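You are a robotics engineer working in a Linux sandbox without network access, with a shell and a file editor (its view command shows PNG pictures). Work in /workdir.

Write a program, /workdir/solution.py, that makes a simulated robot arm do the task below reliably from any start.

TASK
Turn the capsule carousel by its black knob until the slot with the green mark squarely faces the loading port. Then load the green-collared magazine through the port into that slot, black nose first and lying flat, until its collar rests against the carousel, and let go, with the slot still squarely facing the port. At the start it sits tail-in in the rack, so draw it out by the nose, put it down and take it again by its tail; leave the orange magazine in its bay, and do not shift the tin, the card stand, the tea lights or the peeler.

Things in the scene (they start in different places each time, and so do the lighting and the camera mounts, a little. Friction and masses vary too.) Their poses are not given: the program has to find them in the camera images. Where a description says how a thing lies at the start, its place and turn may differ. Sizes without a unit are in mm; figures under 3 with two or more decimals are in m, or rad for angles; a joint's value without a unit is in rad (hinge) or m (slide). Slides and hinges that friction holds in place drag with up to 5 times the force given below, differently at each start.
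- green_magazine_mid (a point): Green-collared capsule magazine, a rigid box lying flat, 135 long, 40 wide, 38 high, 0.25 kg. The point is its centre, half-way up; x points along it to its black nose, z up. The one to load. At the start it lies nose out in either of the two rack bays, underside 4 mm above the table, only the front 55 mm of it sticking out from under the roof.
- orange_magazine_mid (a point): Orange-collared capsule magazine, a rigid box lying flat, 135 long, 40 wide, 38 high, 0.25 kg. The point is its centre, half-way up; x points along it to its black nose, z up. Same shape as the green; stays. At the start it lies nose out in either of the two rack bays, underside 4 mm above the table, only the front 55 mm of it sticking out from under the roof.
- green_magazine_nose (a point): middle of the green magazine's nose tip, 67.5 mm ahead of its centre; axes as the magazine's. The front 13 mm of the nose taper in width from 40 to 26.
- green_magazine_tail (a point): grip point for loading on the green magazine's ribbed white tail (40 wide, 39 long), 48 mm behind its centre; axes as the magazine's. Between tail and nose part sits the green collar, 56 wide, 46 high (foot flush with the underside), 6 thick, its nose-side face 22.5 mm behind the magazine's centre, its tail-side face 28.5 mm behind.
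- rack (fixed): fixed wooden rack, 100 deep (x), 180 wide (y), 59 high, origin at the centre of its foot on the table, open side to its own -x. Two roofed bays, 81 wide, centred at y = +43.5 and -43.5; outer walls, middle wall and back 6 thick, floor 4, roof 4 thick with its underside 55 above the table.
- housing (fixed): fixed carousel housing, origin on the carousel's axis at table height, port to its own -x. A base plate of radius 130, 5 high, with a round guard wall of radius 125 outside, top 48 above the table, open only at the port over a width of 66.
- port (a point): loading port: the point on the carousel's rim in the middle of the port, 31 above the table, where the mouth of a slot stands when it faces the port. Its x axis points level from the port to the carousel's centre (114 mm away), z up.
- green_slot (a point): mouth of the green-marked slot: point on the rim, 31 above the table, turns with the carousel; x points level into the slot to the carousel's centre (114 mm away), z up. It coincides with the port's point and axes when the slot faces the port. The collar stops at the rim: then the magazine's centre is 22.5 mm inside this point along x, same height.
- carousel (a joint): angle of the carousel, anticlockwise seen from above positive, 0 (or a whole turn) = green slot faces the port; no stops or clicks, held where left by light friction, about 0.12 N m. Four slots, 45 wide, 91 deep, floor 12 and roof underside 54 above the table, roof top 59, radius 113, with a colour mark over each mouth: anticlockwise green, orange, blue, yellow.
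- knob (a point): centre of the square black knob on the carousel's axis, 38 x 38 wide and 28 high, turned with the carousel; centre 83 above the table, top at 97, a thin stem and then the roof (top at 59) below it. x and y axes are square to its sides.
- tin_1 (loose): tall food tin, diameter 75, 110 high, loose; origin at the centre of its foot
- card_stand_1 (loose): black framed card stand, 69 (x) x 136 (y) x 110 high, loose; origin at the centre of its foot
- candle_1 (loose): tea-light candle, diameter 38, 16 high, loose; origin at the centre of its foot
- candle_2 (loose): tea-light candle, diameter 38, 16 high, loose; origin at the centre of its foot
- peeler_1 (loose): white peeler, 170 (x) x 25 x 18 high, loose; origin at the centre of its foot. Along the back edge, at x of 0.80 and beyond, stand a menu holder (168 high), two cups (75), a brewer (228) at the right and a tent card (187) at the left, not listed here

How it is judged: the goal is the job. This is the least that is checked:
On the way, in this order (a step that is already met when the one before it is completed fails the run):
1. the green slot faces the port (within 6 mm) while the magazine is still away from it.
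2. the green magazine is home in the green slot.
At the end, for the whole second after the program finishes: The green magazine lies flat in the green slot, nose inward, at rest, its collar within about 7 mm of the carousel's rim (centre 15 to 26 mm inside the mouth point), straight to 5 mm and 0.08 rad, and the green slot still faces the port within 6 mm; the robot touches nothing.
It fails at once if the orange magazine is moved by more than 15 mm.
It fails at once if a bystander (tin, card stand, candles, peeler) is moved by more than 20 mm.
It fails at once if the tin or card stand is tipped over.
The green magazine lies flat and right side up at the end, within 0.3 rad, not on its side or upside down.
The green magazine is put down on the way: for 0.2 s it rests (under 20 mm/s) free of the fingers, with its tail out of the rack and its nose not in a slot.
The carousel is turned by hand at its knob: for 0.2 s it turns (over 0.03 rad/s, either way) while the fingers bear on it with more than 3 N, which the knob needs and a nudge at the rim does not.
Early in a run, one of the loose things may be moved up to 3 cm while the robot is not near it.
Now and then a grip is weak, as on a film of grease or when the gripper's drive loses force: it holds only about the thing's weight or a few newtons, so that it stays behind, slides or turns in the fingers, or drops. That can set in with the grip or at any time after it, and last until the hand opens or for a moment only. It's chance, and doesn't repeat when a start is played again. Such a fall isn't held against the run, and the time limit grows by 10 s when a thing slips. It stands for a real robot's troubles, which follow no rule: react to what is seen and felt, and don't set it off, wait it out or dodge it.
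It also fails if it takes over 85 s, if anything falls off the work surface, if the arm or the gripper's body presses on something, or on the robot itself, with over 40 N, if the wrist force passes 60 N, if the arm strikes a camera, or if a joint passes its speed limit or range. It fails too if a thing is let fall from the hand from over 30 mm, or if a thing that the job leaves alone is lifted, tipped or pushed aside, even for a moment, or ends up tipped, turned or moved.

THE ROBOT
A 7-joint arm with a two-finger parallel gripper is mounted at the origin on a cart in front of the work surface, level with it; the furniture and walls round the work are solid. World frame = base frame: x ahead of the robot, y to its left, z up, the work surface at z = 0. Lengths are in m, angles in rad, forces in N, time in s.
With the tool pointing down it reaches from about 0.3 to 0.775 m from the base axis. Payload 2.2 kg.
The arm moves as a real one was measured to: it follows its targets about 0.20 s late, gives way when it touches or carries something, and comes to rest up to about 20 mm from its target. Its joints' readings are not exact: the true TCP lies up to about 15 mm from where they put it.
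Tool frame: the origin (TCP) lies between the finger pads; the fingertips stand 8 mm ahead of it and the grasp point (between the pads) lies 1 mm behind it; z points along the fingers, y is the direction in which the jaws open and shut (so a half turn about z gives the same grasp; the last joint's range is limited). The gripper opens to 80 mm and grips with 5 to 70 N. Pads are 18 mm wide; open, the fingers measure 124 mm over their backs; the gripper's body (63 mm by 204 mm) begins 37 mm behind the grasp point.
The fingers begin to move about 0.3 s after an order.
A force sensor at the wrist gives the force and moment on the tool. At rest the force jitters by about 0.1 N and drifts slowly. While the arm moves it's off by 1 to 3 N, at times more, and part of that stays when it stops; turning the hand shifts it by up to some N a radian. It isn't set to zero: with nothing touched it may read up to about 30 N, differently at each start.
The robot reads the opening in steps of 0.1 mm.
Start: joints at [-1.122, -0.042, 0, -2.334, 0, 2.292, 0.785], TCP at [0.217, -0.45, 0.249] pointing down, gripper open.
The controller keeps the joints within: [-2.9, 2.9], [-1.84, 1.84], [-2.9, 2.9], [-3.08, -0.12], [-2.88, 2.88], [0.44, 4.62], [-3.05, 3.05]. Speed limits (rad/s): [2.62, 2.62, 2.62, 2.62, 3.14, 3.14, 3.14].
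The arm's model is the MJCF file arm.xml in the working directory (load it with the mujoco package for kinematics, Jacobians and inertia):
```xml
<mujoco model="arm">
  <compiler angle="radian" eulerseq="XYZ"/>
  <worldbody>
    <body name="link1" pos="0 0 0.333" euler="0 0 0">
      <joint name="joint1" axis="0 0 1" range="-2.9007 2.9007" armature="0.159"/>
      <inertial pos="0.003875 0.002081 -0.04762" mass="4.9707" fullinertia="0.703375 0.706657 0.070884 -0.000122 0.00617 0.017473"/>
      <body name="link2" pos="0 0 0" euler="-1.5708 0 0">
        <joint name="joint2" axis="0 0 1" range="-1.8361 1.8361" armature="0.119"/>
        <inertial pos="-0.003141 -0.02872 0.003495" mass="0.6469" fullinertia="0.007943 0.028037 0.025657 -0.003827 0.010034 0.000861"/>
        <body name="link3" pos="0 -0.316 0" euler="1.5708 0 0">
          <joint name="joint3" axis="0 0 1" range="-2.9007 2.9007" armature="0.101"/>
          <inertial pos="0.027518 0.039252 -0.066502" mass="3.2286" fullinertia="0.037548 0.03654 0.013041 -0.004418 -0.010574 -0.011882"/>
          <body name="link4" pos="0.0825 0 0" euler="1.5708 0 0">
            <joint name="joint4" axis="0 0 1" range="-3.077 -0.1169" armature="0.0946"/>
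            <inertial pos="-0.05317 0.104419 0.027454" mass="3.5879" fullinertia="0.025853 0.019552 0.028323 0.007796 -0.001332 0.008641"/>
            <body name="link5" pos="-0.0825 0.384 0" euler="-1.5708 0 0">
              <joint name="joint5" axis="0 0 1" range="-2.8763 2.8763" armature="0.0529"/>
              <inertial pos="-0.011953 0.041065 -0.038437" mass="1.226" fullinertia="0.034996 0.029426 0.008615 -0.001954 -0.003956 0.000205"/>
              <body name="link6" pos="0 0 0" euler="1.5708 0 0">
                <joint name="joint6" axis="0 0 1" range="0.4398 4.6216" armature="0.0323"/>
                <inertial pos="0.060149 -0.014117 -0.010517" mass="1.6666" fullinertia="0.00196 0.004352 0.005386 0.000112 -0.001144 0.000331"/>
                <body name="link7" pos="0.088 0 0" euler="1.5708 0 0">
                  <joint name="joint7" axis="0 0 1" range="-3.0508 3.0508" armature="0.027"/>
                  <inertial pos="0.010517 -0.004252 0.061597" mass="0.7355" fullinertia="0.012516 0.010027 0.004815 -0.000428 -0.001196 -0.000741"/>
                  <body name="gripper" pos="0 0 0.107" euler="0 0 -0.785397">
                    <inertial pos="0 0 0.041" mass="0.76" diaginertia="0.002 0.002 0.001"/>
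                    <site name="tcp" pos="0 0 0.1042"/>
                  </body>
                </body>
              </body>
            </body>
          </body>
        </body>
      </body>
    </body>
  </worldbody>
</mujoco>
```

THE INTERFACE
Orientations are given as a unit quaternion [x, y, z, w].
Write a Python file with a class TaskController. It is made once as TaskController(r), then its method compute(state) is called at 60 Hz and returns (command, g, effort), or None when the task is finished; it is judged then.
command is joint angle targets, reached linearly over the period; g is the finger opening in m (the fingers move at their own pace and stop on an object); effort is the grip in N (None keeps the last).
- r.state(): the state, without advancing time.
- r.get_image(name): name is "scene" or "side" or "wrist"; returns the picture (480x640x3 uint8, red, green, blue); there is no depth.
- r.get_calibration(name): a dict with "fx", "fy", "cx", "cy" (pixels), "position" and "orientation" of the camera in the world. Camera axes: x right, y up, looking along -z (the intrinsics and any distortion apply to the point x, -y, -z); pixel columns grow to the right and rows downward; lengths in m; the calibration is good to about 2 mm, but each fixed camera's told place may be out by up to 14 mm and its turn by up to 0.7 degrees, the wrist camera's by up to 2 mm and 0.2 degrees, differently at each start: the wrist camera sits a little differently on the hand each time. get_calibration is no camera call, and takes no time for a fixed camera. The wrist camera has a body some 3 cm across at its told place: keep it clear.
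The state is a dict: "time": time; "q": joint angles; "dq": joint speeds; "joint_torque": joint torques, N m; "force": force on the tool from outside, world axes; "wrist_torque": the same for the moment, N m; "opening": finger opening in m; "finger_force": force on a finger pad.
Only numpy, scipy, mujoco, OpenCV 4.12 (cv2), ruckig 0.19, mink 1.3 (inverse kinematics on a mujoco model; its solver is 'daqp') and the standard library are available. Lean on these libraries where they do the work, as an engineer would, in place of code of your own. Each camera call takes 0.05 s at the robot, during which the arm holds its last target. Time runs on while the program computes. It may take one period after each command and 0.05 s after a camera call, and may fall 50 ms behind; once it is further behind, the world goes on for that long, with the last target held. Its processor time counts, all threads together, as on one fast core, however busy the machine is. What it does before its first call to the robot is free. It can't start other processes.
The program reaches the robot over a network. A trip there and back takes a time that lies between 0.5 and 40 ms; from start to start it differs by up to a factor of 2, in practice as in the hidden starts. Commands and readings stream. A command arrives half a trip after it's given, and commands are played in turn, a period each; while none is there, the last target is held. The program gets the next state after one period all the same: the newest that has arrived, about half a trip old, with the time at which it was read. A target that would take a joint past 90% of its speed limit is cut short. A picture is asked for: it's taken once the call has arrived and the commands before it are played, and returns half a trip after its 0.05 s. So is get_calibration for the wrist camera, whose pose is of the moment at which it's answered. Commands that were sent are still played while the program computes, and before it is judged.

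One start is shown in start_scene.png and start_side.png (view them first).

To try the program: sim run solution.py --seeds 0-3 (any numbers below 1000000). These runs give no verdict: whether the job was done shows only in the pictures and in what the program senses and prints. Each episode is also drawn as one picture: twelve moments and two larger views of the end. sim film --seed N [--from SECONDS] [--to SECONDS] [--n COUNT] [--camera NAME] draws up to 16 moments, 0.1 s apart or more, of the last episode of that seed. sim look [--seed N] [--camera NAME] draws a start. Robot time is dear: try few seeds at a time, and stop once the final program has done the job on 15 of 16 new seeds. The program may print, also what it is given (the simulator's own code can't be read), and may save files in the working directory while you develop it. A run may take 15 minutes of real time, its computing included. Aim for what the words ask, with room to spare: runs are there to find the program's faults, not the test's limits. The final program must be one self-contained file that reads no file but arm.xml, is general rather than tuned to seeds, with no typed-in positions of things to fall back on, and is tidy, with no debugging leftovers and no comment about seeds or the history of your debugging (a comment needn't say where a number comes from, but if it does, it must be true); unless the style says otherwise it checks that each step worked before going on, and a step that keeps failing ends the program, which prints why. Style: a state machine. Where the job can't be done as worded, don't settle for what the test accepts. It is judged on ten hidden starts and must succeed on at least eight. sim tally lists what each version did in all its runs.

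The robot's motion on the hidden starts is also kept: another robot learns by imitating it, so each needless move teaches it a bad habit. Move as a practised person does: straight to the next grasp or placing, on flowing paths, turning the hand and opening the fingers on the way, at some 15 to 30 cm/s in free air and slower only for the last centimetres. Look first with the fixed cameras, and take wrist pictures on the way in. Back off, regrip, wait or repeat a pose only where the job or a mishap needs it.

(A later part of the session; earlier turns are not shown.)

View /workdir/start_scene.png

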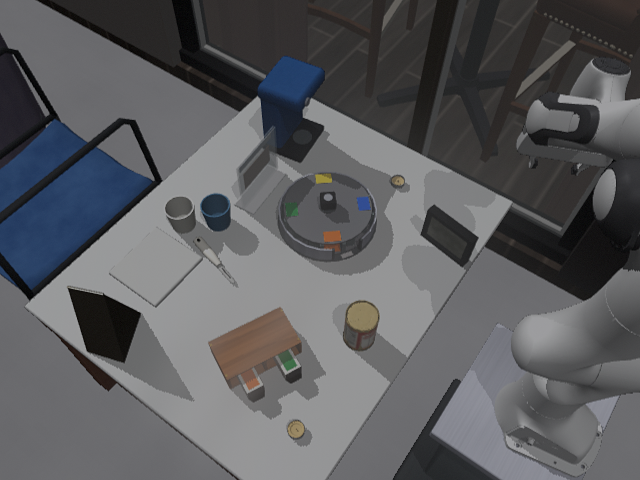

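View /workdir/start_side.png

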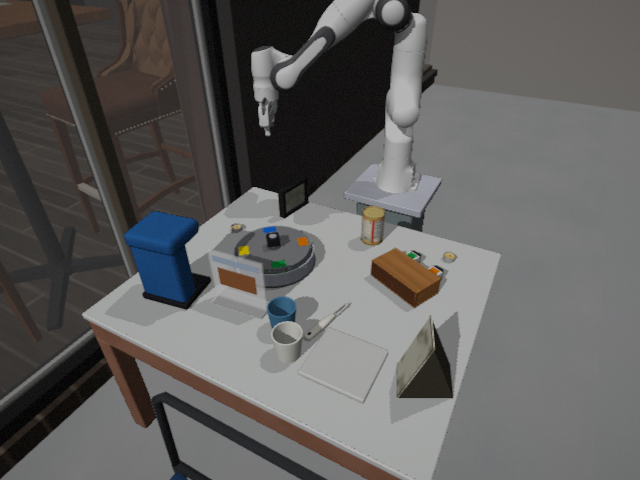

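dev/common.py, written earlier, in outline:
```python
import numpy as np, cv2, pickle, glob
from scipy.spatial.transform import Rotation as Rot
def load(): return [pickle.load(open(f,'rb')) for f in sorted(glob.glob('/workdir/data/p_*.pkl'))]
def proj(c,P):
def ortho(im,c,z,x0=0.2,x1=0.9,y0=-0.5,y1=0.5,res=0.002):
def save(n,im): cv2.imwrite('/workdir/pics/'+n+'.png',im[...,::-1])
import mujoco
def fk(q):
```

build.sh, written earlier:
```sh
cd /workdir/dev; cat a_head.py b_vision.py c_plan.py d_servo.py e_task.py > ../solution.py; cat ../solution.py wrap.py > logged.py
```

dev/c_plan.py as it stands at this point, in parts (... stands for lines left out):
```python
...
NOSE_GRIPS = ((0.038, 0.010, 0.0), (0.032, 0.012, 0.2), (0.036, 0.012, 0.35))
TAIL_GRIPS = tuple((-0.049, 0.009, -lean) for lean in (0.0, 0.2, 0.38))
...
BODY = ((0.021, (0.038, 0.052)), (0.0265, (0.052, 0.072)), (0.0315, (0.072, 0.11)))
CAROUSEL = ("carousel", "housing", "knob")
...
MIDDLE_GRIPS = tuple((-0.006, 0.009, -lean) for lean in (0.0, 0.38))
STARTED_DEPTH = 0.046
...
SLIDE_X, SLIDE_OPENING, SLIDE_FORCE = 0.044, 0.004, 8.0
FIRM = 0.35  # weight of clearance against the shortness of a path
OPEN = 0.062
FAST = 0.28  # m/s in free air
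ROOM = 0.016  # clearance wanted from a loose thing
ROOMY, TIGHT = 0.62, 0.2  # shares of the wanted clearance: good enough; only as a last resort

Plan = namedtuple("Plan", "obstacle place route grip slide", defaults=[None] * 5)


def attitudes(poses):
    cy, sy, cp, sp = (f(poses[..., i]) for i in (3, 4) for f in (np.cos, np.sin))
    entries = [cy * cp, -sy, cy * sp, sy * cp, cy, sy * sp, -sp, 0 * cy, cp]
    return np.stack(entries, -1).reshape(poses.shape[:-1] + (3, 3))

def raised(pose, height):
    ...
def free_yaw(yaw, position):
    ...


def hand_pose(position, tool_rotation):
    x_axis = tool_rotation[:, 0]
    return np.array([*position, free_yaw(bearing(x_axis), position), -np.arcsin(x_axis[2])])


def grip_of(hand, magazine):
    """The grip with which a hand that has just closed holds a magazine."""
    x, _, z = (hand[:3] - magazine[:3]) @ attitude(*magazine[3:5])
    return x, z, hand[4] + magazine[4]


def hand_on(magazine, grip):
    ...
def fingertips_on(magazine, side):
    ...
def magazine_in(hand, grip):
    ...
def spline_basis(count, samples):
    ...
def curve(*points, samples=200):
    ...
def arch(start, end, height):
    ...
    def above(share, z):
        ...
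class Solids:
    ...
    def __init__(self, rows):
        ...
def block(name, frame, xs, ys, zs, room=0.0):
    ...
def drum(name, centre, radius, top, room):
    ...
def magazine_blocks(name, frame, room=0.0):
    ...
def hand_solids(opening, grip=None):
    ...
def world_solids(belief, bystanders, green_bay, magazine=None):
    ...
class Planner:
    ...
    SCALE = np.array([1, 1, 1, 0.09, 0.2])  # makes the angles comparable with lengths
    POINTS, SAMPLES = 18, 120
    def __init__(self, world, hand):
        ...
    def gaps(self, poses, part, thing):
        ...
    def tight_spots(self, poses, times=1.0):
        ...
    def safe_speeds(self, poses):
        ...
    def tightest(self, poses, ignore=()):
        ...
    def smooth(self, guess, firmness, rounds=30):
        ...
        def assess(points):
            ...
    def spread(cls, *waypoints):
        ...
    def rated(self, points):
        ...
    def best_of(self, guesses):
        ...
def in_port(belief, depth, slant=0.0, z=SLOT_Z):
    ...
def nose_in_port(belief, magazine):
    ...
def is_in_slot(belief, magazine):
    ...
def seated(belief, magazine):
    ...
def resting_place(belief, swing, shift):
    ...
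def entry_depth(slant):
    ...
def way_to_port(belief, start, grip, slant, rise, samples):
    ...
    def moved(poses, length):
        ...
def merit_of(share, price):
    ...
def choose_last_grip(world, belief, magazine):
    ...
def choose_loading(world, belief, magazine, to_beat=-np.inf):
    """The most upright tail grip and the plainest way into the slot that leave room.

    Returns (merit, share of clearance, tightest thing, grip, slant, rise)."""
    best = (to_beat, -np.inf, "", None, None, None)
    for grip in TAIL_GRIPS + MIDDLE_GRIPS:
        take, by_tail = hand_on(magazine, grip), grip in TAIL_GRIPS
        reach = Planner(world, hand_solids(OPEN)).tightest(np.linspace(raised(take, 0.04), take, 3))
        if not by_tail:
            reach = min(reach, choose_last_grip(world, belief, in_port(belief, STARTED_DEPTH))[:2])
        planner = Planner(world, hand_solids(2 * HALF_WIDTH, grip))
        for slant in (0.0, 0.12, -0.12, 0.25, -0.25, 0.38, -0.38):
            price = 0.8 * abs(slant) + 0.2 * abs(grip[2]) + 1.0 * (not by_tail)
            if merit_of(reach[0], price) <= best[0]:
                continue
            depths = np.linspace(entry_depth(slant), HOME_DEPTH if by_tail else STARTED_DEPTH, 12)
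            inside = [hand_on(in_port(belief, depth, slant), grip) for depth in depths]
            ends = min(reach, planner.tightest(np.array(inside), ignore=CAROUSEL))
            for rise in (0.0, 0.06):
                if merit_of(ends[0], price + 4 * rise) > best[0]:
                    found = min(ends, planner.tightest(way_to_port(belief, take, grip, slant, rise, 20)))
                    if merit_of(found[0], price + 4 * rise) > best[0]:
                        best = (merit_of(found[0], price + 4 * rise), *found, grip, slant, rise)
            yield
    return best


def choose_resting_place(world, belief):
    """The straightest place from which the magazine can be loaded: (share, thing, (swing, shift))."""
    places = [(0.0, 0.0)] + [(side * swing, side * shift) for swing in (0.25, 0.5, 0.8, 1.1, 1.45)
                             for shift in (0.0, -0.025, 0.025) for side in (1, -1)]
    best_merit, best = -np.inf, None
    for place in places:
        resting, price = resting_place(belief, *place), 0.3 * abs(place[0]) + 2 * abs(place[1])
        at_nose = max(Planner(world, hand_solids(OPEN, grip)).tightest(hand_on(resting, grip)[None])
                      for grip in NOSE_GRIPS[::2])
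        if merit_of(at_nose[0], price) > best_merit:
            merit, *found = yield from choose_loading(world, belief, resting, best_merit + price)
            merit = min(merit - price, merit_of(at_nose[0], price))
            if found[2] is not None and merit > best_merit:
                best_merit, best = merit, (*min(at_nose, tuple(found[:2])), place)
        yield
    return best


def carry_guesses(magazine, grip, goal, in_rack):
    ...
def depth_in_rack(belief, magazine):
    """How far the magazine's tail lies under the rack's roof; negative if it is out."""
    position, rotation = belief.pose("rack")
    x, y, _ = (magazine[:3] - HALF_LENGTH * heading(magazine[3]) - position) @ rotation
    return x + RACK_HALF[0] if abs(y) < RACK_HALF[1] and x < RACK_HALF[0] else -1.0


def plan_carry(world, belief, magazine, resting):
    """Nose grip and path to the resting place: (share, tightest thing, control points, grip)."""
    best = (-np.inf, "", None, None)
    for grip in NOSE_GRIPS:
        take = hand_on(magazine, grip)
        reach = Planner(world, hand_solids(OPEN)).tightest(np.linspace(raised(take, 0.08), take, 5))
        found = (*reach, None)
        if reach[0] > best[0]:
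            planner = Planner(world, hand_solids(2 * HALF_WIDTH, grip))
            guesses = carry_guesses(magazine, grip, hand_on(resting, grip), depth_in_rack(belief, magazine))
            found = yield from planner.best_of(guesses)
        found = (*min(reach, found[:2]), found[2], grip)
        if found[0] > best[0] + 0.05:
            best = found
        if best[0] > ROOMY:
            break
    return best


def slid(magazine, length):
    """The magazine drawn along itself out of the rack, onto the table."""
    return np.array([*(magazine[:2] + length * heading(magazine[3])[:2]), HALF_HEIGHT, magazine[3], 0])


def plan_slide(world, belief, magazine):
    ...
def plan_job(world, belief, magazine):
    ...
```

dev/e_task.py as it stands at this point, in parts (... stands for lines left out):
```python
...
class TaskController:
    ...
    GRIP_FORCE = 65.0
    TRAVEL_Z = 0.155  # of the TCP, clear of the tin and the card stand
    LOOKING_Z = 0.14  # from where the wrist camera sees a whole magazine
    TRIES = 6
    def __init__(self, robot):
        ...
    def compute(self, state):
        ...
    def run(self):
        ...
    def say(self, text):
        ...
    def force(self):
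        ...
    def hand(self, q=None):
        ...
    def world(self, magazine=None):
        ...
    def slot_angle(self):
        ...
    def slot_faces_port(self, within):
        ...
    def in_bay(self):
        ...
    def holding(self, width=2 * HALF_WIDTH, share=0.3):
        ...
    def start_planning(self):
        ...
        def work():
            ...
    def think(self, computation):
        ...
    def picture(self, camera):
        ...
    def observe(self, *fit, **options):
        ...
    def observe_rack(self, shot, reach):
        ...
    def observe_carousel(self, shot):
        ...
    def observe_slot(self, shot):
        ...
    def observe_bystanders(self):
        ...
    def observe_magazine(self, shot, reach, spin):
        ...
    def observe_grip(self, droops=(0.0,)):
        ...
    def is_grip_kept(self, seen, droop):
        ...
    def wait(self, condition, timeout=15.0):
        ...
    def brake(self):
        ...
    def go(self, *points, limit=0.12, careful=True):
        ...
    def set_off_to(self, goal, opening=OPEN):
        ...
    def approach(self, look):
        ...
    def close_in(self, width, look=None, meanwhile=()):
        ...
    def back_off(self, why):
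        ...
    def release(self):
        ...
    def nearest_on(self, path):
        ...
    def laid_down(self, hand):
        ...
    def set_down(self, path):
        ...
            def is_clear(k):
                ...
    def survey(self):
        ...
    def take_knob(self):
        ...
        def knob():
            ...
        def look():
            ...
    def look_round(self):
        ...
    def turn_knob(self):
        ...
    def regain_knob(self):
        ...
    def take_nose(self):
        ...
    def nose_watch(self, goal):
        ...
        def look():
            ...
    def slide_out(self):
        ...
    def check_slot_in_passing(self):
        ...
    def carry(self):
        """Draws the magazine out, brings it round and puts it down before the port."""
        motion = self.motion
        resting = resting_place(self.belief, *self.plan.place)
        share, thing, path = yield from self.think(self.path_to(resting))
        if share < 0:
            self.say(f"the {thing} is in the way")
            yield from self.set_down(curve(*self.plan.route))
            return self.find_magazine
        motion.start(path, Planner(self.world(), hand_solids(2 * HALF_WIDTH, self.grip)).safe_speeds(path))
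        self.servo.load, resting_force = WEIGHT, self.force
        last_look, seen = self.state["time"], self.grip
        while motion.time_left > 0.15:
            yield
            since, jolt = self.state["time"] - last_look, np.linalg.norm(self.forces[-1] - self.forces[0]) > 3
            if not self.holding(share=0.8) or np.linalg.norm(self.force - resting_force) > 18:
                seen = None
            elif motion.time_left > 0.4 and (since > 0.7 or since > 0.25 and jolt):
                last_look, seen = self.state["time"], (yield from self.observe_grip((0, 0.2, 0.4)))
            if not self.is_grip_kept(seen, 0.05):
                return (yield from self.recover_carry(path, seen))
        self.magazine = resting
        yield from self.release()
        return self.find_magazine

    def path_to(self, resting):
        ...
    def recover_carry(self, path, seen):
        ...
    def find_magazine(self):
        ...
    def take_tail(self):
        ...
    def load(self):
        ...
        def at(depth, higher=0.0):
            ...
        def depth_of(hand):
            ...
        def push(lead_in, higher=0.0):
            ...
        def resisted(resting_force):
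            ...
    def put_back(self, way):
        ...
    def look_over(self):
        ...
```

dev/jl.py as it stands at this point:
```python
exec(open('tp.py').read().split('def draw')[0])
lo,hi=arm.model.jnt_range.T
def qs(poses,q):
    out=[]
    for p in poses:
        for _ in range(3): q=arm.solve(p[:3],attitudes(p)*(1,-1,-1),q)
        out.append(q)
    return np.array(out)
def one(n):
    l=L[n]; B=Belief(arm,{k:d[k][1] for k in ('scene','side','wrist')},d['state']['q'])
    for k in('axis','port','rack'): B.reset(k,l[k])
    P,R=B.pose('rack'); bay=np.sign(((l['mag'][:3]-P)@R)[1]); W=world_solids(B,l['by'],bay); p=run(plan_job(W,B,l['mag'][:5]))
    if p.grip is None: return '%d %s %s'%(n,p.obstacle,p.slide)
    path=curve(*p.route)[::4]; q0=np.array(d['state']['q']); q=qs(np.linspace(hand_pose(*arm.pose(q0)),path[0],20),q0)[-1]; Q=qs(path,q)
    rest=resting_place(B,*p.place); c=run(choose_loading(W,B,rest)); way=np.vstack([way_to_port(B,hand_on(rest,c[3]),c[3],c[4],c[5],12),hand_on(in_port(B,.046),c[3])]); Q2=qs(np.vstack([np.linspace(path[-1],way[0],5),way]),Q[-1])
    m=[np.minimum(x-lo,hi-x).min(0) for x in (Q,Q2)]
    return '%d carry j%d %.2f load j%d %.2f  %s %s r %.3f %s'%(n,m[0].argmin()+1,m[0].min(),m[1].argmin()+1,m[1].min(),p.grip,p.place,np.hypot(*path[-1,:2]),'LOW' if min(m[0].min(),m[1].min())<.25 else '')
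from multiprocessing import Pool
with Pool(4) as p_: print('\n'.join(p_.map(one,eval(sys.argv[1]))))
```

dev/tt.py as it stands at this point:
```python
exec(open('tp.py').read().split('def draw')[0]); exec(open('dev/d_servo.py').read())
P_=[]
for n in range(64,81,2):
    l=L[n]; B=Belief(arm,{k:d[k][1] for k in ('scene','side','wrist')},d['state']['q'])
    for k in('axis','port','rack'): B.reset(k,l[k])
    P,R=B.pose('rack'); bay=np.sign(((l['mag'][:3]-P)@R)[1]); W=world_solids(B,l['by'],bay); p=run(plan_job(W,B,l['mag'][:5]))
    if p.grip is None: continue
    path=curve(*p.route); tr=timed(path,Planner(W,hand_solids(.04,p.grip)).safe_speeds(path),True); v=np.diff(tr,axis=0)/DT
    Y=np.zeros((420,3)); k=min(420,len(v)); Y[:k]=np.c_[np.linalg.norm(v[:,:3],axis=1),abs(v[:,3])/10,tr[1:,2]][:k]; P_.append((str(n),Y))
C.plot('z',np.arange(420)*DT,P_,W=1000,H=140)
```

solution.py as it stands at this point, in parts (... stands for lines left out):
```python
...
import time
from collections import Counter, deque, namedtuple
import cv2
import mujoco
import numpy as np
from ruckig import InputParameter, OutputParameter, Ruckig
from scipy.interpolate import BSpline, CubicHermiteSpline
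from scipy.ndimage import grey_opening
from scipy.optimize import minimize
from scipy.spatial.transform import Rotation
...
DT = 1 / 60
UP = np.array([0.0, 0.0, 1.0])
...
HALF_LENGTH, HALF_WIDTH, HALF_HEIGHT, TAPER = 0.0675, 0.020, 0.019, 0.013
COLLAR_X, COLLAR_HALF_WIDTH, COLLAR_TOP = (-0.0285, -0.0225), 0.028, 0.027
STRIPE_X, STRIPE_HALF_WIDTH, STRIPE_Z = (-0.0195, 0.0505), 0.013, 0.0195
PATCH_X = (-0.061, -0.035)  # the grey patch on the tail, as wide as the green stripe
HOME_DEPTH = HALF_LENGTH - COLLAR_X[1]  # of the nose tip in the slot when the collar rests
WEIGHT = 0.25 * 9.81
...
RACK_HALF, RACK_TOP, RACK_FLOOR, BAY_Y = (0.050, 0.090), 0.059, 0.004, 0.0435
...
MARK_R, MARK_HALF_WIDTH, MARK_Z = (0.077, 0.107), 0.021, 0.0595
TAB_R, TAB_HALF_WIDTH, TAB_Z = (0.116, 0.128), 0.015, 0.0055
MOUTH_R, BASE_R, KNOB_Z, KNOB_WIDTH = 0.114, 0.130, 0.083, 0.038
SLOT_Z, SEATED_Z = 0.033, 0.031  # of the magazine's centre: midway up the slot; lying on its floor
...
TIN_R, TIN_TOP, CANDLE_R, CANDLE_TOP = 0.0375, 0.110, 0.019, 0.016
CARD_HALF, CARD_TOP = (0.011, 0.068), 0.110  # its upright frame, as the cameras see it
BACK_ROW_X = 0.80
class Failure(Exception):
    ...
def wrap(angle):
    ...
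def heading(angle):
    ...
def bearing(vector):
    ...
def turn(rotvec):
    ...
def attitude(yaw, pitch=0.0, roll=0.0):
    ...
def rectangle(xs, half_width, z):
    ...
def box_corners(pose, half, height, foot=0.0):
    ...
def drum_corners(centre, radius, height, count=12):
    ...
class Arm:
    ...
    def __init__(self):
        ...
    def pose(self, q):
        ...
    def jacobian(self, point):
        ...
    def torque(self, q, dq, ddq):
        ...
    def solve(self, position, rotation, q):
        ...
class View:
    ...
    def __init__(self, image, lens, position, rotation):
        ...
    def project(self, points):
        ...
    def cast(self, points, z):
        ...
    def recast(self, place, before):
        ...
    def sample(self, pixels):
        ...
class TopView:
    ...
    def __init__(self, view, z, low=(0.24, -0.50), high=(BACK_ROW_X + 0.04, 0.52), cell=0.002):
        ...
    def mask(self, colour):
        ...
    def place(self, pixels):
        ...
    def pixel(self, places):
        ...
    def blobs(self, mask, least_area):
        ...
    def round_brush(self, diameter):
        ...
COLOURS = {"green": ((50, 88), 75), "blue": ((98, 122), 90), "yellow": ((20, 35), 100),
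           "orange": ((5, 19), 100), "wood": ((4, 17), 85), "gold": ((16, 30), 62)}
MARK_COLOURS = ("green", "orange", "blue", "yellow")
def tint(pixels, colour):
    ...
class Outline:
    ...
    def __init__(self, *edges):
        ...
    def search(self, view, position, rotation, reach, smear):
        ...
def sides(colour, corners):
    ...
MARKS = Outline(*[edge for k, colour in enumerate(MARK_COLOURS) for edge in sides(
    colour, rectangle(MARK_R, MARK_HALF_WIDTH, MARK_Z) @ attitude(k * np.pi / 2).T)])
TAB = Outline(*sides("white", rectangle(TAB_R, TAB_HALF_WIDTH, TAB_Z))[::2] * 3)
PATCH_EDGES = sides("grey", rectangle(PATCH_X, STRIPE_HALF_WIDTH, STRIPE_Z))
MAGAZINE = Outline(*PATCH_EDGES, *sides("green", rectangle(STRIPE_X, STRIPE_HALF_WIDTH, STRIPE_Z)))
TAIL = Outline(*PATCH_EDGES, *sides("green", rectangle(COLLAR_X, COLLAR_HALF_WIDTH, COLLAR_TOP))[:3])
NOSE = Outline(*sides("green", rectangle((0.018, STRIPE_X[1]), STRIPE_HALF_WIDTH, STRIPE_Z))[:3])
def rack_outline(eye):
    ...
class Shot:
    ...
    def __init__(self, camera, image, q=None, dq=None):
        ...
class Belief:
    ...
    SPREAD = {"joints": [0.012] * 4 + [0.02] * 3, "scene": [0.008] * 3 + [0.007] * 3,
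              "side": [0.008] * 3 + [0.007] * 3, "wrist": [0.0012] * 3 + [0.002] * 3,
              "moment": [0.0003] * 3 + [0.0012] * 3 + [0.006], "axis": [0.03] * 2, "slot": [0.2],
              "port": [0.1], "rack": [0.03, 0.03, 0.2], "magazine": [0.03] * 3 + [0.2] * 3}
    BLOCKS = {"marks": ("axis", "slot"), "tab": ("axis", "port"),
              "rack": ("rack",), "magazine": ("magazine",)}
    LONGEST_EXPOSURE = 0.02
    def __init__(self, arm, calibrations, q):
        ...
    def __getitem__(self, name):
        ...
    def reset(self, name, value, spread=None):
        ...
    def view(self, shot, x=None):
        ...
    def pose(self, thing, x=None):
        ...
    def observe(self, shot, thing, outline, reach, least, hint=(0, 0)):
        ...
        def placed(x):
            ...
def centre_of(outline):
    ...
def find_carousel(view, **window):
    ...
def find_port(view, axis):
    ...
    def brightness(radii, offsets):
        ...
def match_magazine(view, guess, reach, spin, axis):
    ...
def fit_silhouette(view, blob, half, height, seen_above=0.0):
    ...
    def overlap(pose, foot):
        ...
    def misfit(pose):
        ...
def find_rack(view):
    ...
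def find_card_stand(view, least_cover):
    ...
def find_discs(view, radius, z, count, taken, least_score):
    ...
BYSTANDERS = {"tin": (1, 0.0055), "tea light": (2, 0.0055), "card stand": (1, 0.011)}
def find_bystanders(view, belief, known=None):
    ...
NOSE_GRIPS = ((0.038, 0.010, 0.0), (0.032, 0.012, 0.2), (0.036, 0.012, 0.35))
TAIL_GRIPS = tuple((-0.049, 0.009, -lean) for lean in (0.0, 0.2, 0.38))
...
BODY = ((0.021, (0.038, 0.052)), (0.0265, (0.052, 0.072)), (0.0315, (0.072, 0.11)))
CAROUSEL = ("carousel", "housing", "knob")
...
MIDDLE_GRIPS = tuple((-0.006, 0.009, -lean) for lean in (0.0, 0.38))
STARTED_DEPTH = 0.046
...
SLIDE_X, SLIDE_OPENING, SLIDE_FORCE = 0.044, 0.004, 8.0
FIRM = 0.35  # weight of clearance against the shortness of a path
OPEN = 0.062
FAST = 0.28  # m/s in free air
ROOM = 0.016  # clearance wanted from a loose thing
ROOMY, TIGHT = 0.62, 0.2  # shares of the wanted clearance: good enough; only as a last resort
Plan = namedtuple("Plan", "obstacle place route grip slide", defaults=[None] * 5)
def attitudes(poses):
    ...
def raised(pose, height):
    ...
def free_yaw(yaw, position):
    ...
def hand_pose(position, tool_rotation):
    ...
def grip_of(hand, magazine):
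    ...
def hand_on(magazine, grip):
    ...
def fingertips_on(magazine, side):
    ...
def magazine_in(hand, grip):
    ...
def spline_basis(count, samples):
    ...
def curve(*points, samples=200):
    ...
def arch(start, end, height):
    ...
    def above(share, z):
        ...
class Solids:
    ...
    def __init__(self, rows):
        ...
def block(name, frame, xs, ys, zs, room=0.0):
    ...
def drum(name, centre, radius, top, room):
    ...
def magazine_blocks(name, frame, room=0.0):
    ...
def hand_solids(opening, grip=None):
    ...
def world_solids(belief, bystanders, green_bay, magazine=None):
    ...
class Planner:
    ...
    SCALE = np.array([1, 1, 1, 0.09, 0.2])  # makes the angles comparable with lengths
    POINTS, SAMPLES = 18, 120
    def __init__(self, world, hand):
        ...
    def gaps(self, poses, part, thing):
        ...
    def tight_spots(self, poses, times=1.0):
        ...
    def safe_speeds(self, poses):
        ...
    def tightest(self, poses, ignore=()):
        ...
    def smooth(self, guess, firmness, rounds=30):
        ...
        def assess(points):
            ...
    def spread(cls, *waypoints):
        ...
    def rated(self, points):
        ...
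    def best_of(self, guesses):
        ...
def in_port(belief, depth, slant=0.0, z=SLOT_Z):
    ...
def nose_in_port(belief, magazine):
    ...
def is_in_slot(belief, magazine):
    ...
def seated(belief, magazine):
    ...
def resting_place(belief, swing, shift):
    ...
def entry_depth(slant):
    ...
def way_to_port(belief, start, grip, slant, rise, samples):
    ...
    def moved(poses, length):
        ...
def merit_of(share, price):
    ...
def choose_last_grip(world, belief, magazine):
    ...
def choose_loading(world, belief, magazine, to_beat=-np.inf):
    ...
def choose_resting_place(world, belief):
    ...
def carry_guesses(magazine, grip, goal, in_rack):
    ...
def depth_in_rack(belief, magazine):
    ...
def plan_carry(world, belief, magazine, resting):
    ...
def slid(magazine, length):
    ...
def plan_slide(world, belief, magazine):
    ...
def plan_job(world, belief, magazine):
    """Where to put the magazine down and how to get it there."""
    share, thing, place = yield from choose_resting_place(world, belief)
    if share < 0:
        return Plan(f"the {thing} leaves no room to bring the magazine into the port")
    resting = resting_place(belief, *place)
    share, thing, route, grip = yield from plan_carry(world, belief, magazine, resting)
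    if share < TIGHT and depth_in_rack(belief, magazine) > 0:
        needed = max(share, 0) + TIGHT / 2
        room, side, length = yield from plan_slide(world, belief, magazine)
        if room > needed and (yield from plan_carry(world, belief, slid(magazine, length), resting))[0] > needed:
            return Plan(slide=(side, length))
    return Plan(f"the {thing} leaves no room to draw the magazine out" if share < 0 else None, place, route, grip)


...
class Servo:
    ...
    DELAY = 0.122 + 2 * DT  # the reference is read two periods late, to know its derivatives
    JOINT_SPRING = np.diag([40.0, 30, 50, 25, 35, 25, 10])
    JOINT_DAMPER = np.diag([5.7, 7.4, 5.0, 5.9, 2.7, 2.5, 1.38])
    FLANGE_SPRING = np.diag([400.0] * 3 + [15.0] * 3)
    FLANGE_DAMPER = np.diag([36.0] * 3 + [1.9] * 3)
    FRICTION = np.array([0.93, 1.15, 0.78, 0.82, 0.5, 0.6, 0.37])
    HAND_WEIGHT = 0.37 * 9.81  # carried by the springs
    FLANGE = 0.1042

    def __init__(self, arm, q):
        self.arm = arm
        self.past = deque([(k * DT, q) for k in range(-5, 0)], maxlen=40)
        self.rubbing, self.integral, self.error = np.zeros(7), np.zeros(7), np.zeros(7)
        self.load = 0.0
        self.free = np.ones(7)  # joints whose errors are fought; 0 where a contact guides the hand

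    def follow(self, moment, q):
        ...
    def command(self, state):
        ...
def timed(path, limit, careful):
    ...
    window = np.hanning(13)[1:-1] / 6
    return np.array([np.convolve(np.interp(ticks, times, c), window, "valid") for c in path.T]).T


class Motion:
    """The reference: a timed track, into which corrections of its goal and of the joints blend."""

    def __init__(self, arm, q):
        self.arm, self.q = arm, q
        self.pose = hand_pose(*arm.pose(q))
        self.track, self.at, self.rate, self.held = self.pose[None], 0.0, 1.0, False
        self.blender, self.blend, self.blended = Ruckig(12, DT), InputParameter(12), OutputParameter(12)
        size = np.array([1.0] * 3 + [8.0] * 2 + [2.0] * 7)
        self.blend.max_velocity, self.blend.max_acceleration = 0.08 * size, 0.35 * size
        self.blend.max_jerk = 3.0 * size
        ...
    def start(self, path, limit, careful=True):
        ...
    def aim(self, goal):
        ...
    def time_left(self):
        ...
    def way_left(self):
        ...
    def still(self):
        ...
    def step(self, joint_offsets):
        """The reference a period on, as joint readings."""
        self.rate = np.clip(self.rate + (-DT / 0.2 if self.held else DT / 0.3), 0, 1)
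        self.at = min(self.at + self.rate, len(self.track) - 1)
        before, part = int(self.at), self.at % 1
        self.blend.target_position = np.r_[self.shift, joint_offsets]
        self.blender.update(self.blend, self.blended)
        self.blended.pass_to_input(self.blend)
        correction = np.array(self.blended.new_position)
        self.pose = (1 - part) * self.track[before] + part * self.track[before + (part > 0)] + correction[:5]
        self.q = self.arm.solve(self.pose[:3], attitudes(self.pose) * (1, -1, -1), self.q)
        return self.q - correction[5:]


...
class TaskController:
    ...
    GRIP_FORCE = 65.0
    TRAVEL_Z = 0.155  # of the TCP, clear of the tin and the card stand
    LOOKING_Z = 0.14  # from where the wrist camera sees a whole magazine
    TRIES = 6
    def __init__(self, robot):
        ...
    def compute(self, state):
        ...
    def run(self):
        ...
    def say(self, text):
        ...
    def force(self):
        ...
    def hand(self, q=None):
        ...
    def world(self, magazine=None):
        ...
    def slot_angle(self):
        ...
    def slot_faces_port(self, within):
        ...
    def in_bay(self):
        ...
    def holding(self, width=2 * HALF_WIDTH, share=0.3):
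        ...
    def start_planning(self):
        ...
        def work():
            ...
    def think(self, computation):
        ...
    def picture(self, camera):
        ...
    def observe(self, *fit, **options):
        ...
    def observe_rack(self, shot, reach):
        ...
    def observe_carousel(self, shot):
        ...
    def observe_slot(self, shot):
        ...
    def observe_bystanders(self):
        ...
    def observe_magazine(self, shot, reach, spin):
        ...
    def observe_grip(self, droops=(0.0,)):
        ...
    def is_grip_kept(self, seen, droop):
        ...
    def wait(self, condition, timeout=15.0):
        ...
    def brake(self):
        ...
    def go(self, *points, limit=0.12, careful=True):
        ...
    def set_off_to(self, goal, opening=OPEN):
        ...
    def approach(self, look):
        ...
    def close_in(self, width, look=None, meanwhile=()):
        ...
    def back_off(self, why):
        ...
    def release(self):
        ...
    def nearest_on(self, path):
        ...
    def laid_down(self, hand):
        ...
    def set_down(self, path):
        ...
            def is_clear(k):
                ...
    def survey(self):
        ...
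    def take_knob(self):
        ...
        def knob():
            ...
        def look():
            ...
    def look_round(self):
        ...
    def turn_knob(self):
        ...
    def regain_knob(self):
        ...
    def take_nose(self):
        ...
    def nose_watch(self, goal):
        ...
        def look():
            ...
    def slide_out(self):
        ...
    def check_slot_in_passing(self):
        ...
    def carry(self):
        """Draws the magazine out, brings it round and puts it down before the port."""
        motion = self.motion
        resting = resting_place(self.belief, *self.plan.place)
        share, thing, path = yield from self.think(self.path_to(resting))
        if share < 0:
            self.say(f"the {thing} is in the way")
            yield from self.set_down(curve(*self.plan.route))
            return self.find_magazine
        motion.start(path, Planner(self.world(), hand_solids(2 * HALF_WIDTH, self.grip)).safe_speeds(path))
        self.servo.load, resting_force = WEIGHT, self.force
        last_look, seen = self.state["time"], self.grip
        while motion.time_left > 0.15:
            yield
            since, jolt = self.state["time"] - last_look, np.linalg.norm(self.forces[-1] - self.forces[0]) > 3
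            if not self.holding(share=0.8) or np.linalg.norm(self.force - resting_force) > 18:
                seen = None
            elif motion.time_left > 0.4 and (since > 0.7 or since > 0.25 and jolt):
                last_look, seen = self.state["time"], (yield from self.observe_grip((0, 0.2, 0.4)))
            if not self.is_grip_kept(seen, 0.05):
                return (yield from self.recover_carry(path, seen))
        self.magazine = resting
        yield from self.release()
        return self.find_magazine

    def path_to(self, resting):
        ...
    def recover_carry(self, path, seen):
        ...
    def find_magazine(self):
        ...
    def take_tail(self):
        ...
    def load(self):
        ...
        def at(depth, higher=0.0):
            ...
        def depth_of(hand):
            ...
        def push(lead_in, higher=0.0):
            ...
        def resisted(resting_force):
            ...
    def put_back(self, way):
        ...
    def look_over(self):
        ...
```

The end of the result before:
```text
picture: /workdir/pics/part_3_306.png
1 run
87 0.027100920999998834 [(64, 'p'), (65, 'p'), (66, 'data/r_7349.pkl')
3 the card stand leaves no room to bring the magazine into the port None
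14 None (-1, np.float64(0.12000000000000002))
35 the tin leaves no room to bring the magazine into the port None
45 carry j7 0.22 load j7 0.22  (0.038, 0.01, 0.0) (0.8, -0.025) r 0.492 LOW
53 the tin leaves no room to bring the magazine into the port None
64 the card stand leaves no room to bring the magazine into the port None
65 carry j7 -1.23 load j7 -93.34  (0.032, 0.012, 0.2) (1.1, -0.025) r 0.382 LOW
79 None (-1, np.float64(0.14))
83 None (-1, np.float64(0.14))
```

```bash
cd /workdir/dev; cat > j2.py <<'E'
exec(open('jl.py').read().split('def one')[0])
n=int(sys.argv[1]); l=L[n]; B=Belief(arm,{k:d[k][1] for k in ('scene','side','wrist')},d['state']['q'])
for k in('axis','port','rack'): B.reset(k,l[k])
print(l); P,R=B.pose('rack'); bay=np.sign(((l['mag'][:3]-P)@R)[1]); W=world_solids(B,l['by'],bay); p=run(plan_job(W,B,l['mag'][:5])); print(p.place,p.grip,p.obstacle)
path=curve(*p.route)[::4]; q0=np.array(d['state']['q']); q=qs(np.linspace(hand_pose(*arm.pose(q0)),path[0],20),q0)[-1]; Q=qs(path,q)
for a,b in list(zip(path,Q))[::4]+[(path[-1],Q[-1])]: print(a,b,round(a[3]-bearing(a)-np.pi/4,2))
rest=resting_place(B,*p.place); c=run(choose_loading(W,B,rest)); print(c); print(way_to_port(B,hand_on(rest,c[3]),c[3],c[4],c[5],8))
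E
python j2.py 65; python tp.py "[65,45]"; python - <<'E'
import cv2
im=cv2.imread('/workdir/pics/z.png'); cv2.imwrite('/workdir/pics/z.png',cv2.resize(im[:420,:960],None,fx=1.6,fy=1.6))
E
```

View /workdir/pics/z.png

```text
{'axis': array([ 0.556, -0.067]), 'port': np.float64(2.6671676696417603), 'slot': np.float64(1.6411709669619448), 'rack': array([0.55 , 0.343, 0.193]), 'mag': array([0.505, 0.378, 0.023, 3.335, 0.   , 0.   ]), 'by': {'tin': [array([0.34 , 0.107])], 'tea light': [array([0.37 , 0.324])], 'card stand': [array([ 0.431, -0.27 ,  1.837])]}, 'f': 'p'}
(1.1, -0.025) (0.032, 0.012, 0.2) None
[0.473 0.372 0.035 0.193 0.2  ] [ 0.648  0.689  0.    -1.838  0.122  2.343  1.147] -1.26
[0.421 0.376 0.044 0.068 0.294] [ 0.689  0.614  0.    -1.942  0.228  2.301  1.232] -1.45
[0.402 0.369 0.062 0.118 0.396] [ 0.685  0.578  0.    -1.943  0.253  2.168  1.172] -1.41
[0.387 0.345 0.073 0.299 0.442] [ 0.679  0.529  0.    -1.988  0.184  2.096  1.038] -1.21
[0.379 0.309 0.086 0.591 0.428] [ 0.673  0.444  0.    -2.092  0.04   2.109  0.84 ] -0.88
[0.38  0.267 0.101 0.937 0.38 ] [ 0.646  0.324  0.    -2.241 -0.131  2.195  0.592] -0.46
[0.389 0.22  0.12  1.302 0.317] [ 0.574  0.189  0.    -2.399 -0.289  2.327  0.284] 0.0
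[0.403 0.169 0.14  1.686 0.252] [ 0.451  0.06   0.    -2.536 -0.391  2.474 -0.126] 0.5
[0.415 0.114 0.158 2.11  0.194] [ 0.294 -0.045  0.    -2.643 -0.381  2.614 -0.702] 1.06
[0.418 0.055 0.163 2.586 0.156] [ 0.134 -0.105  0.    -2.729 -0.25   2.732 -1.442] 1.67
[0.41  0.002 0.143 3.07  0.148] [ 0.002 -0.079  0.    -2.794 -0.039  2.862 -2.246] 2.28
[ 0.396 -0.033  0.101  3.475  0.168] [-0.023  0.05   0.    -2.809  0.434  3.003 -3.139] 2.77
[ 0.382 -0.041  0.049  3.73   0.195] [ 0.055  0.246  0.    -2.694  1.244  3.038 -4.123] 3.05
[ 0.38  -0.041  0.038  3.76   0.199] [ 0.061  0.29   0.    -2.661  1.378  3.035 -4.281] 3.08
(-0.8307584183715083, 0.5812415816284916, 'tin', (-0.006, 0.009, -0.38), 0.12, 0.06)
[[ 0.349 -0.063  0.028 -2.516 -0.38 ]
 [ 0.349 -0.063  0.071 -2.516 -0.38 ]
 [ 0.348 -0.062  0.099 -2.529 -0.38 ]
 [ 0.35  -0.046  0.102  3.525 -0.38 ]
 [ 0.365 -0.006  0.102  3.03  -0.38 ]
 [ 0.378  0.011  0.1    2.8   -0.38 ]
 [ 0.379  0.012  0.076  2.787 -0.38 ]
 [ 0.379  0.012  0.042  2.787 -0.38 ]]
65 rest 0.58 tin (1.1, -0.025) (-0.38, 0.12, 0.06, 'MID') | carry 0.75 rack 0.20 z 0.135 pitch [0.147 0.443]  t 0.21 0.62 
45 rest 0.88 tin (0.8, -0.025) (-0.38, 0.0, 0.06) | carry 0.94 orange magazine 0.00 z 0.064 pitch [-0.019  0.002]  t 0.16 0.13
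```

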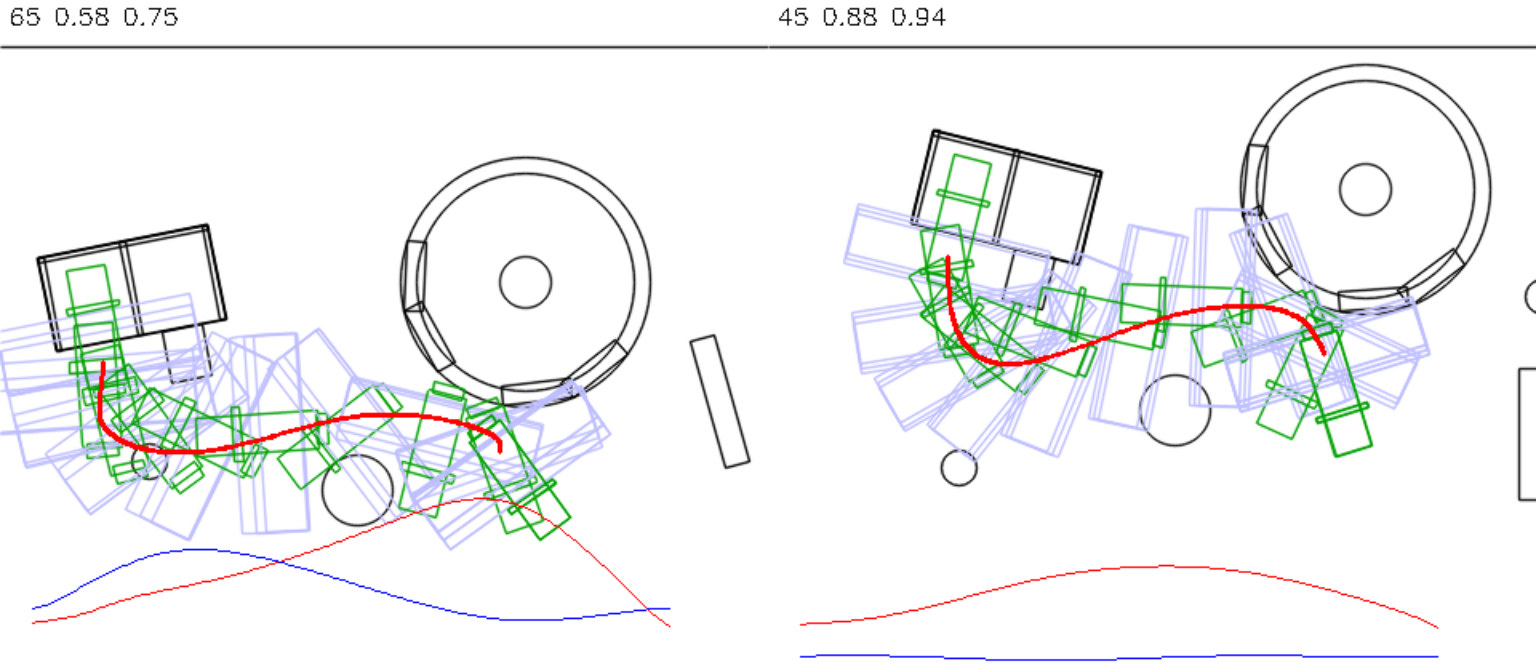

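```bash
cd /workdir/dev; python - <<'E'
s=open('c_plan.py').read()
s=s.replace('''def grip_of(hand''','''def within_reach(arm, poses):
    """Whether the arm can pass through hand poses with its joints off their limits and its wrist bent."""
    low, high = arm.model.jnt_range.T + np.array([[0.15], [-0.15]])
    high[5] = np.pi - 0.18  # at a half turn, joints 5 and 7 line up
    for pose in poses:
        q = np.array([bearing(pose), 0.3, 0, -2.2, 0, 2.4, bearing(pose) + np.pi / 4 - pose[3]])
        for _ in range(2):
            q = arm.solve(pose[:3], attitudes(pose) * (1, -1, -1), q)
        if np.any((q < low) | (q > high)):
            return False
    return bool(np.all(np.abs(np.diff(np.array(poses)[:, 3])) < np.pi))


def grip_of(hand''',1)
s=s.replace('''                    found = min(ends, planner.tightest(way_to_port(belief, take, grip, slant, rise, 20)))
                    if merit_of(found[0], price + 4 * rise) > best[0]:
''','''                    way = way_to_port(belief, take, grip, slant, rise, 20)
                    found = min(ends, planner.tightest(way))
                    if merit_of(found[0], price + 4 * rise) > best[0] and within_reach(belief.arm, way[::6]):
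''')
s=s.replace('''        at_nose = max(Planner(world, hand_solids(OPEN, grip)).tightest(hand_on(resting, grip)[None])
                      for grip in NOSE_GRIPS[::2])
''','''        hands = [(grip, hand_on(resting, grip)[None]) for grip in NOSE_GRIPS[::2]]
        at_nose = max([Planner(world, hand_solids(OPEN, grip)).tightest(hand)
                       for grip, hand in hands if within_reach(belief.arm, hand)], default=OUT_OF_REACH)
''')
s=s.replace("    best_merit, best = -np.inf, None\n","    best_merit, best = -np.inf, (*OUT_OF_REACH, None)\n")
a=s.index('def plan_carry'); b=s.index('def slid(')
s=s[:a]+'''def plan_carry(world, belief, magazine, resting):
    """Nose grip and path to the resting place: (share, tightest thing, control points, grip)."""
    best = (*OUT_OF_REACH, None, None)
    for grip in NOSE_GRIPS:
        take, goal = hand_on(magazine, grip), hand_on(resting, grip)
        reach = Planner(world, hand_solids(OPEN)).tightest(np.linspace(raised(take, 0.08), take, 5))
        if reach[0] > best[0] and within_reach(belief.arm, [take]) and within_reach(belief.arm, [goal]):
            planner = Planner(world, hand_solids(2 * HALF_WIDTH, grip))
            guesses = carry_guesses(magazine, grip, goal, depth_in_rack(belief, magazine))
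            *found, points = yield from planner.best_of(guesses)
            found = (*min(reach, tuple(found)), points, grip)
            if found[0] > best[0] + 0.05 and within_reach(belief.arm, curve(*points, samples=16)):
                best = found
        if best[0] > ROOMY:
            break
    return best


'''+s[b:]
s=s.replace('''
Plan = namedtuple''','''OUT_OF_REACH = (-9.0, "arm's reach")  # stands in for a share of clearance and the thing it is at

Plan = namedtuple''')
open('c_plan.py','w').write(s)
s=open('e_task.py').read()
s=s.replace('''            if not self.holding(share=0.8) or np.linalg.norm(self.force - resting_force) > 18:
''','''            hindered = np.linalg.norm(self.force - resting_force) > 18 or np.abs(self.servo.error).max() > 0.1
            if hindered or not self.holding(share=0.8):
''')
open('e_task.py','w').write(s)
s=open('jl.py').read()
s=s.replace("'LOW' if","'q6 %.2f t %.2f '%(max(Q[:,5].max(),Q2[:,5].max()),t1)+'LOW' if").replace("p=run(plan_job(W,B,l['mag'][:5]))","t0=time.process_time(); p=run(plan_job(W,B,l['mag'][:5])); t1=time.process_time()-t0").replace("<.25 else ''",'<.3 or Q[:,5].max()>2.85 or t1>1.3 else ""')
open('jl.py','w').write(s)
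E
sh build.sh; python jl.py "range(len(L))" | grep -E -e LOW -e None -e '^65 '; python tp.py "range(len(L))" | awk '{ if ($0 ~ /FAIL/ || $3<0.3 || $1==65) print }'; python - <<'E'
import pickle,glob,numpy as np
from common import *
import sys
E
```

```text
2 carry j4 0.48 load j4 0.48  (0.038, 0.01, 0.0) (0.25, -0.025) r 0.432 q6 2.92 t 0.25 LOW
3 the card stand leaves no room to bring the magazine into the port None
14 None (-1, np.float64(0.12000000000000002))
16 carry j4 0.63 load j4 0.68  (0.032, 0.012, 0.2) (0.0, 0.0) r 0.551 q6 2.91 t 0.95 LOW
29 the arm's reach leaves no room to draw the magazine out None
35 the tin leaves no room to bring the magazine into the port None
36 carry j4 0.47 load j4 0.65  (0.038, 0.01, 0.0) (0.0, 0.0) r 0.520 q6 2.88 t 0.15 LOW
37 carry j4 0.46 load j4 0.39  (0.038, 0.01, 0.0) (0.0, 0.0) r 0.440 q6 2.92 t 0.09 LOW
45 carry j7 0.22 load j7 0.22  (0.038, 0.01, 0.0) (0.8, -0.025) r 0.492 q6 2.83 t 0.28 LOW
53 the tin leaves no room to bring the magazine into the port None
54 carry j4 0.62 load j4 0.51  (0.038, 0.01, 0.0) (0.0, 0.0) r 0.476 q6 2.86 t 0.08 LOW
56 carry j4 0.46 load j4 0.78  (0.038, 0.01, 0.0) (0.0, 0.0) r 0.523 q6 2.88 t 0.15 LOW
58 carry j4 0.53 load j4 0.69  (0.038, 0.01, 0.0) (0.8, 0.0) r 0.507 q6 2.93 t 0.49 LOW
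60 carry j7 0.41 load j7 0.41  (0.038, 0.01, 0.0) (0.5, -0.025) r 0.438 q6 2.92 t 0.23 LOW
63 carry j4 0.63 load j4 0.69  (0.038, 0.01, 0.0) (-1.1, 0.025) r 0.557 q6 2.76 t 1.86 LOW
64 the card stand leaves no room to bring the magazine into the port None
65 the tin leaves no room to bring the magazine into the port None
72 carry j4 0.49 load j4 0.49  (0.038, 0.01, 0.0) (0.25, -0.025) r 0.433 q6 2.93 t 0.27 LOW
75 the tin leaves no room to bring the magazine into the port None
77 carry j4 0.67 load j4 0.74  (0.032, 0.012, 0.2) (-0.25, -0.025) r 0.519 q6 2.82 t 1.76 LOW
multiprocessing.pool.RemoteTraceback: 
"""
Traceback (most recent call last):
  File "/workdir/dev/tp.py", line 32, in one
    s='%d rest %.2f %s %s %s | carry %.2f %s %.2f z %.3f pitch %s  t %.2f %.2f %s'%(n,*a[:3],(c[3][2],c[4],c[5],'MID') if c[3] in MIDDLE_GRIPS else (c[3][2],c[4],c[5]),*b[:2],b[3][2],path[:,2].max()-.029,np.array([path[:,4].min(),path[:,4].max()]),t1-t0,time.process_time()-t1,'FAIL' if min(a[0],b[0])<0 else '')
                                                                                                                                                                               ~~~~^^^
TypeError: 'NoneType' object is not subscriptable
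"""

The above exception was the direct cause of the following exception:

Traceback (most recent call last):
  File "/workdir/dev/tp.py", line 36, in <module>
    with Pool(4) as p: r=p.map(one,ns)
                         ~~~~~^^^^^^^^
TypeError: 'NoneType' object is not subscriptable
```

```bash
cd /workdir/dev; sed -i '/high\[5\] = np.pi - 0.18/d; s/ with its joints off their limits and its wrist bent\./ with its joints off their limits./' c_plan.py; sh build.sh
cat > j3.py <<'E'
exec(open('jl.py').read().split('def one')[0]); exec(open('dev/d_servo.py').read())
def info(tr):
    p=tr[0]; q=np.array([bearing(p),.3,0,-2.2,0,2.4,bearing(p)+np.pi/4-p[3]]); Q=qs(tr,q); sv=[]
    for q in Q: P,_=arm.pose(q); sv.append(np.linalg.svd(arm.jacobian(P)[:,[0,1,3,4,5,6]]*np.array([1,1,1,.2,.2,.2])[:,None])[1][-1])
    return (np.abs(np.diff(Q,axis=0)).max(0)/(2*DT)/[2.62,2.62,2.62,2.62,3.14,3.14,3.14]).max(),min(sv),Q[:,5].max(),np.abs(Q[:,4]).max(),np.minimum(Q-lo,hi-Q).min()
def one(n):
    l=L[n]; B=Belief(arm,{k:d[k][1] for k in ('scene','side','wrist')},d['state']['q'])
    for k in('axis','port','rack'): B.reset(k,l[k])
    P,R=B.pose('rack'); bay=np.sign(((l['mag'][:3]-P)@R)[1]); W=world_solids(B,l['by'],bay); t0=time.process_time(); p=run(plan_job(W,B,l['mag'][:5])); t1=time.process_time()-t0
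    if p.grip is None: return '%d %s %s LOW'%(n,p.obstacle,p.slide)
    path=curve(*p.route); pl=Planner(W,hand_solids(.04,p.grip)); a=info(timed(path,pl.safe_speeds(path),True)[::2])
    rest=resting_place(B,*p.place); c=run(choose_loading(W,B,rest)); way=way_to_port(B,hand_on(rest,c[3]),c[3],c[4],c[5],100); b=info(timed(way,Planner(W,hand_solids(.04,c[3])).safe_speeds(way),True)[::2])
    return '%d %s %s %s lean %.2f sh %.2f %.2f %s t %.1f %s'%(n,np.array(a),np.array(b),p.place,p.grip[2],pl.tightest(path)[0],c[1],c[3:],t1,'LOW' if max(a[0],b[0])>.6 or min(a[1],b[1])<.025 or min(a[4],b[4])<.25 or n in(29,65,75) else '')
from multiprocessing import Pool
with Pool(4) as p_: print('\n'.join(p_.map(one,eval(sys.argv[1]))))
E
python j3.py "range(len(L))" | grep LOW
```

```text
3 the card stand leaves no room to bring the magazine into the port None LOW
11 [0.707 0.011 3.102 0.866 0.399] [0.149 0.088 2.427 0.473 0.644] (1.1, 0.025) lean 0.20 sh 0.70 0.41 ((-0.049, 0.009, -0.38), 0.12, 0.0) t 0.6 LOW
14 None (-1, np.float64(0.12000000000000002)) LOW
15 [0.724 0.043 2.84  0.572 0.605] [0.218 0.042 2.848 0.    0.672] (0.5, 0.025) lean 0.00 sh 0.85 1.00 ((-0.049, 0.009, -0.0), 0.12, 0.0) t 0.2 LOW
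22 [0.37  0.022 3.044 0.781 0.617] [0.07  0.027 2.962 0.    0.46 ] (0.0, 0.0) lean 0.20 sh 0.73 0.72 ((-0.049, 0.009, -0.0), 0.0, 0.0) t 0.6 LOW
29 [0.521 0.023 2.991 0.315 0.399] [0.145 0.066 2.614 0.636 0.422] (-0.25, -0.025) lean 0.00 sh 0.81 0.94 ((-0.049, 0.009, -0.38), -0.12, 0.0) t 0.2 LOW
34 [0.548 0.042 2.85  0.124 0.634] [0.076 0.021 3.003 0.    0.387] (0.0, 0.0) lean 0.00 sh 0.92 1.00 ((-0.049, 0.009, -0.0), 0.0, 0.0) t 0.1 LOW
35 the tin leaves no room to bring the magazine into the port None LOW
37 [0.451 0.031 2.93  0.041 0.456] [0.085 0.012 3.063 0.    0.281] (0.0, 0.0) lean 0.00 sh 0.92 1.00 ((-0.049, 0.009, -0.0), 0.0, 0.0) t 0.1 LOW
45 [0.486 0.043 2.841 0.03  0.193] [0.282 0.09  2.456 0.313 0.366] (0.8, -0.025) lean 0.00 sh 0.94 0.88 ((-0.049, 0.009, -0.38), 0.0, 0.06) t 0.2 LOW
53 the tin leaves no room to bring the magazine into the port None LOW
54 [0.496 0.04  2.867 0.005 0.62 ] [0.073 0.022 2.996 0.    0.399] (0.0, 0.0) lean 0.00 sh 1.00 1.00 ((-0.049, 0.009, -0.0), 0.0, 0.0) t 0.1 LOW
58 [0.582 0.007 3.134 0.663 0.598] [0.278 0.09  2.408 0.45  0.691] (0.8, 0.0) lean 0.20 sh 0.17 0.93 ((-0.049, 0.009, -0.38), 0.0, 0.06) t 1.1 LOW
64 the card stand leaves no room to bring the magazine into the port None LOW
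65 [0.568 0.018 3.026 0.169 0.29 ] [0.26  0.08  2.549 0.274 0.42 ] (0.8, -0.025) lean 0.00 sh 0.33 0.33 ((-0.006, 0.009, -0.38), 0.12, 0.06) t 1.0 LOW
73 [0.54  0.011 3.102 0.844 0.404] [0.149 0.088 2.427 0.474 0.645] (1.1, 0.025) lean 0.20 sh 0.65 0.39 ((-0.049, 0.009, -0.38), 0.12, 0.0) t 0.6 LOW
75 [0.48  0.014 3.051 0.113 0.284] [0.173 0.066 2.618 0.628 0.403] (-0.5, -0.025) lean 0.00 sh 0.76 0.21 ((-0.006, 0.009, -0.38), -0.12, 0.0) t 0.3 LOW
79 None (-1, np.float64(0.14)) LOW
83 None (-1, np.float64(0.14)) LOW
```

```bash
cd /workdir/dev; python - <<'E'
s=open('d_servo.py').read()
s=s.replace('''    def __init__(self, arm, q):
        self.arm, self.q = arm, q
''','''    JOINT_SPEED = 1.7  # the track is run more slowly where it would take a joint past this

    def __init__(self, arm, q):
        self.arm, self.q = arm, q
''')
s=s.replace('''        self.q = self.arm.solve(self.pose[:3], attitudes(self.pose) * (1, -1, -1), self.q)
''','''        q, self.q = self.q, self.arm.solve(self.pose[:3], attitudes(self.pose) * (1, -1, -1), self.q)
        self.rate /= max(np.abs(self.q - q).max() / (self.JOINT_SPEED * DT), 1)
''')
open('d_servo.py','w').write(s)
s=open('c_plan.py').read()
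s=s.replace('''    return Plan(f"the {thing} leaves no room to draw the magazine out" if share < 0 else None, place, route, grip)''','''    if share < 0:
        return Plan(f"the {thing} leaves no room to carry the magazine by its nose")
    return Plan(place=place, route=route, grip=grip)''')
open('c_plan.py','w').write(s)
E
sh build.sh; cd ..; awk 'length>120{print FNR}' solution.py; sim run dev/logged.py --seeds 306 | grep -v '#by'; sim tally | tail -2
```

```text
seed 306: ran (27.46 s)
  peaks (forces smoothed over 0.04 s; joint_speed as a share of its limit): {'wrist_N': 6.95, 'joint_speed': 0.6}
  printed:
      0.0 s  survey
      0.1 s  take_knob
      3.5 s  turn_knob
      5.4 s  the green slot is +1.2 mm from the port
      6.0 s  take_nose
      7.0 s  the green slot is +1.3 mm from the port
      9.6 s  carry
      9.7 s  #path 0.33 tin place (0.8, -0.025) grip [0.038 0.01  0.001]
     15.2 s  find_magazine
     15.3 s  take_tail
     16.7 s  load
     16.7 s  #tail [-0.005  0.009 -0.001] [0.12, 0.06]
     20.6 s  find_magazine
     20.6 s  take_tail
     22.2 s  load
     22.2 s  #tail [-0.048  0.009 -0.378] [0.12, 0.06]
     24.6 s  look_over
     26.0 s  the collar is 1.1 mm from the rim
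     26.0 s  the green slot is +1.2 mm from the port
     26.0 s  done
    joints [-0.0003  0.0029  0.0096 -0.0076  0.0315  0.0029 -0.0056] wrist [ 0.0005  0.0005 -0.     -0.0006 -0.0013 -0.0006] scene [ 0.0012  0.      0.0094 -0.0086  0.0002  0.0017]
    log r_9433
seed 306 drawn, picture: /workdir/pics/film_104_306.png
1 run
version 14, dev/logged.py: 1 runs, on seeds 306; peak wrist force 7 N, highest fall 0 mm, largest shift of a thing to be left alone 0 mm
The program as it stands hasn't run.
```

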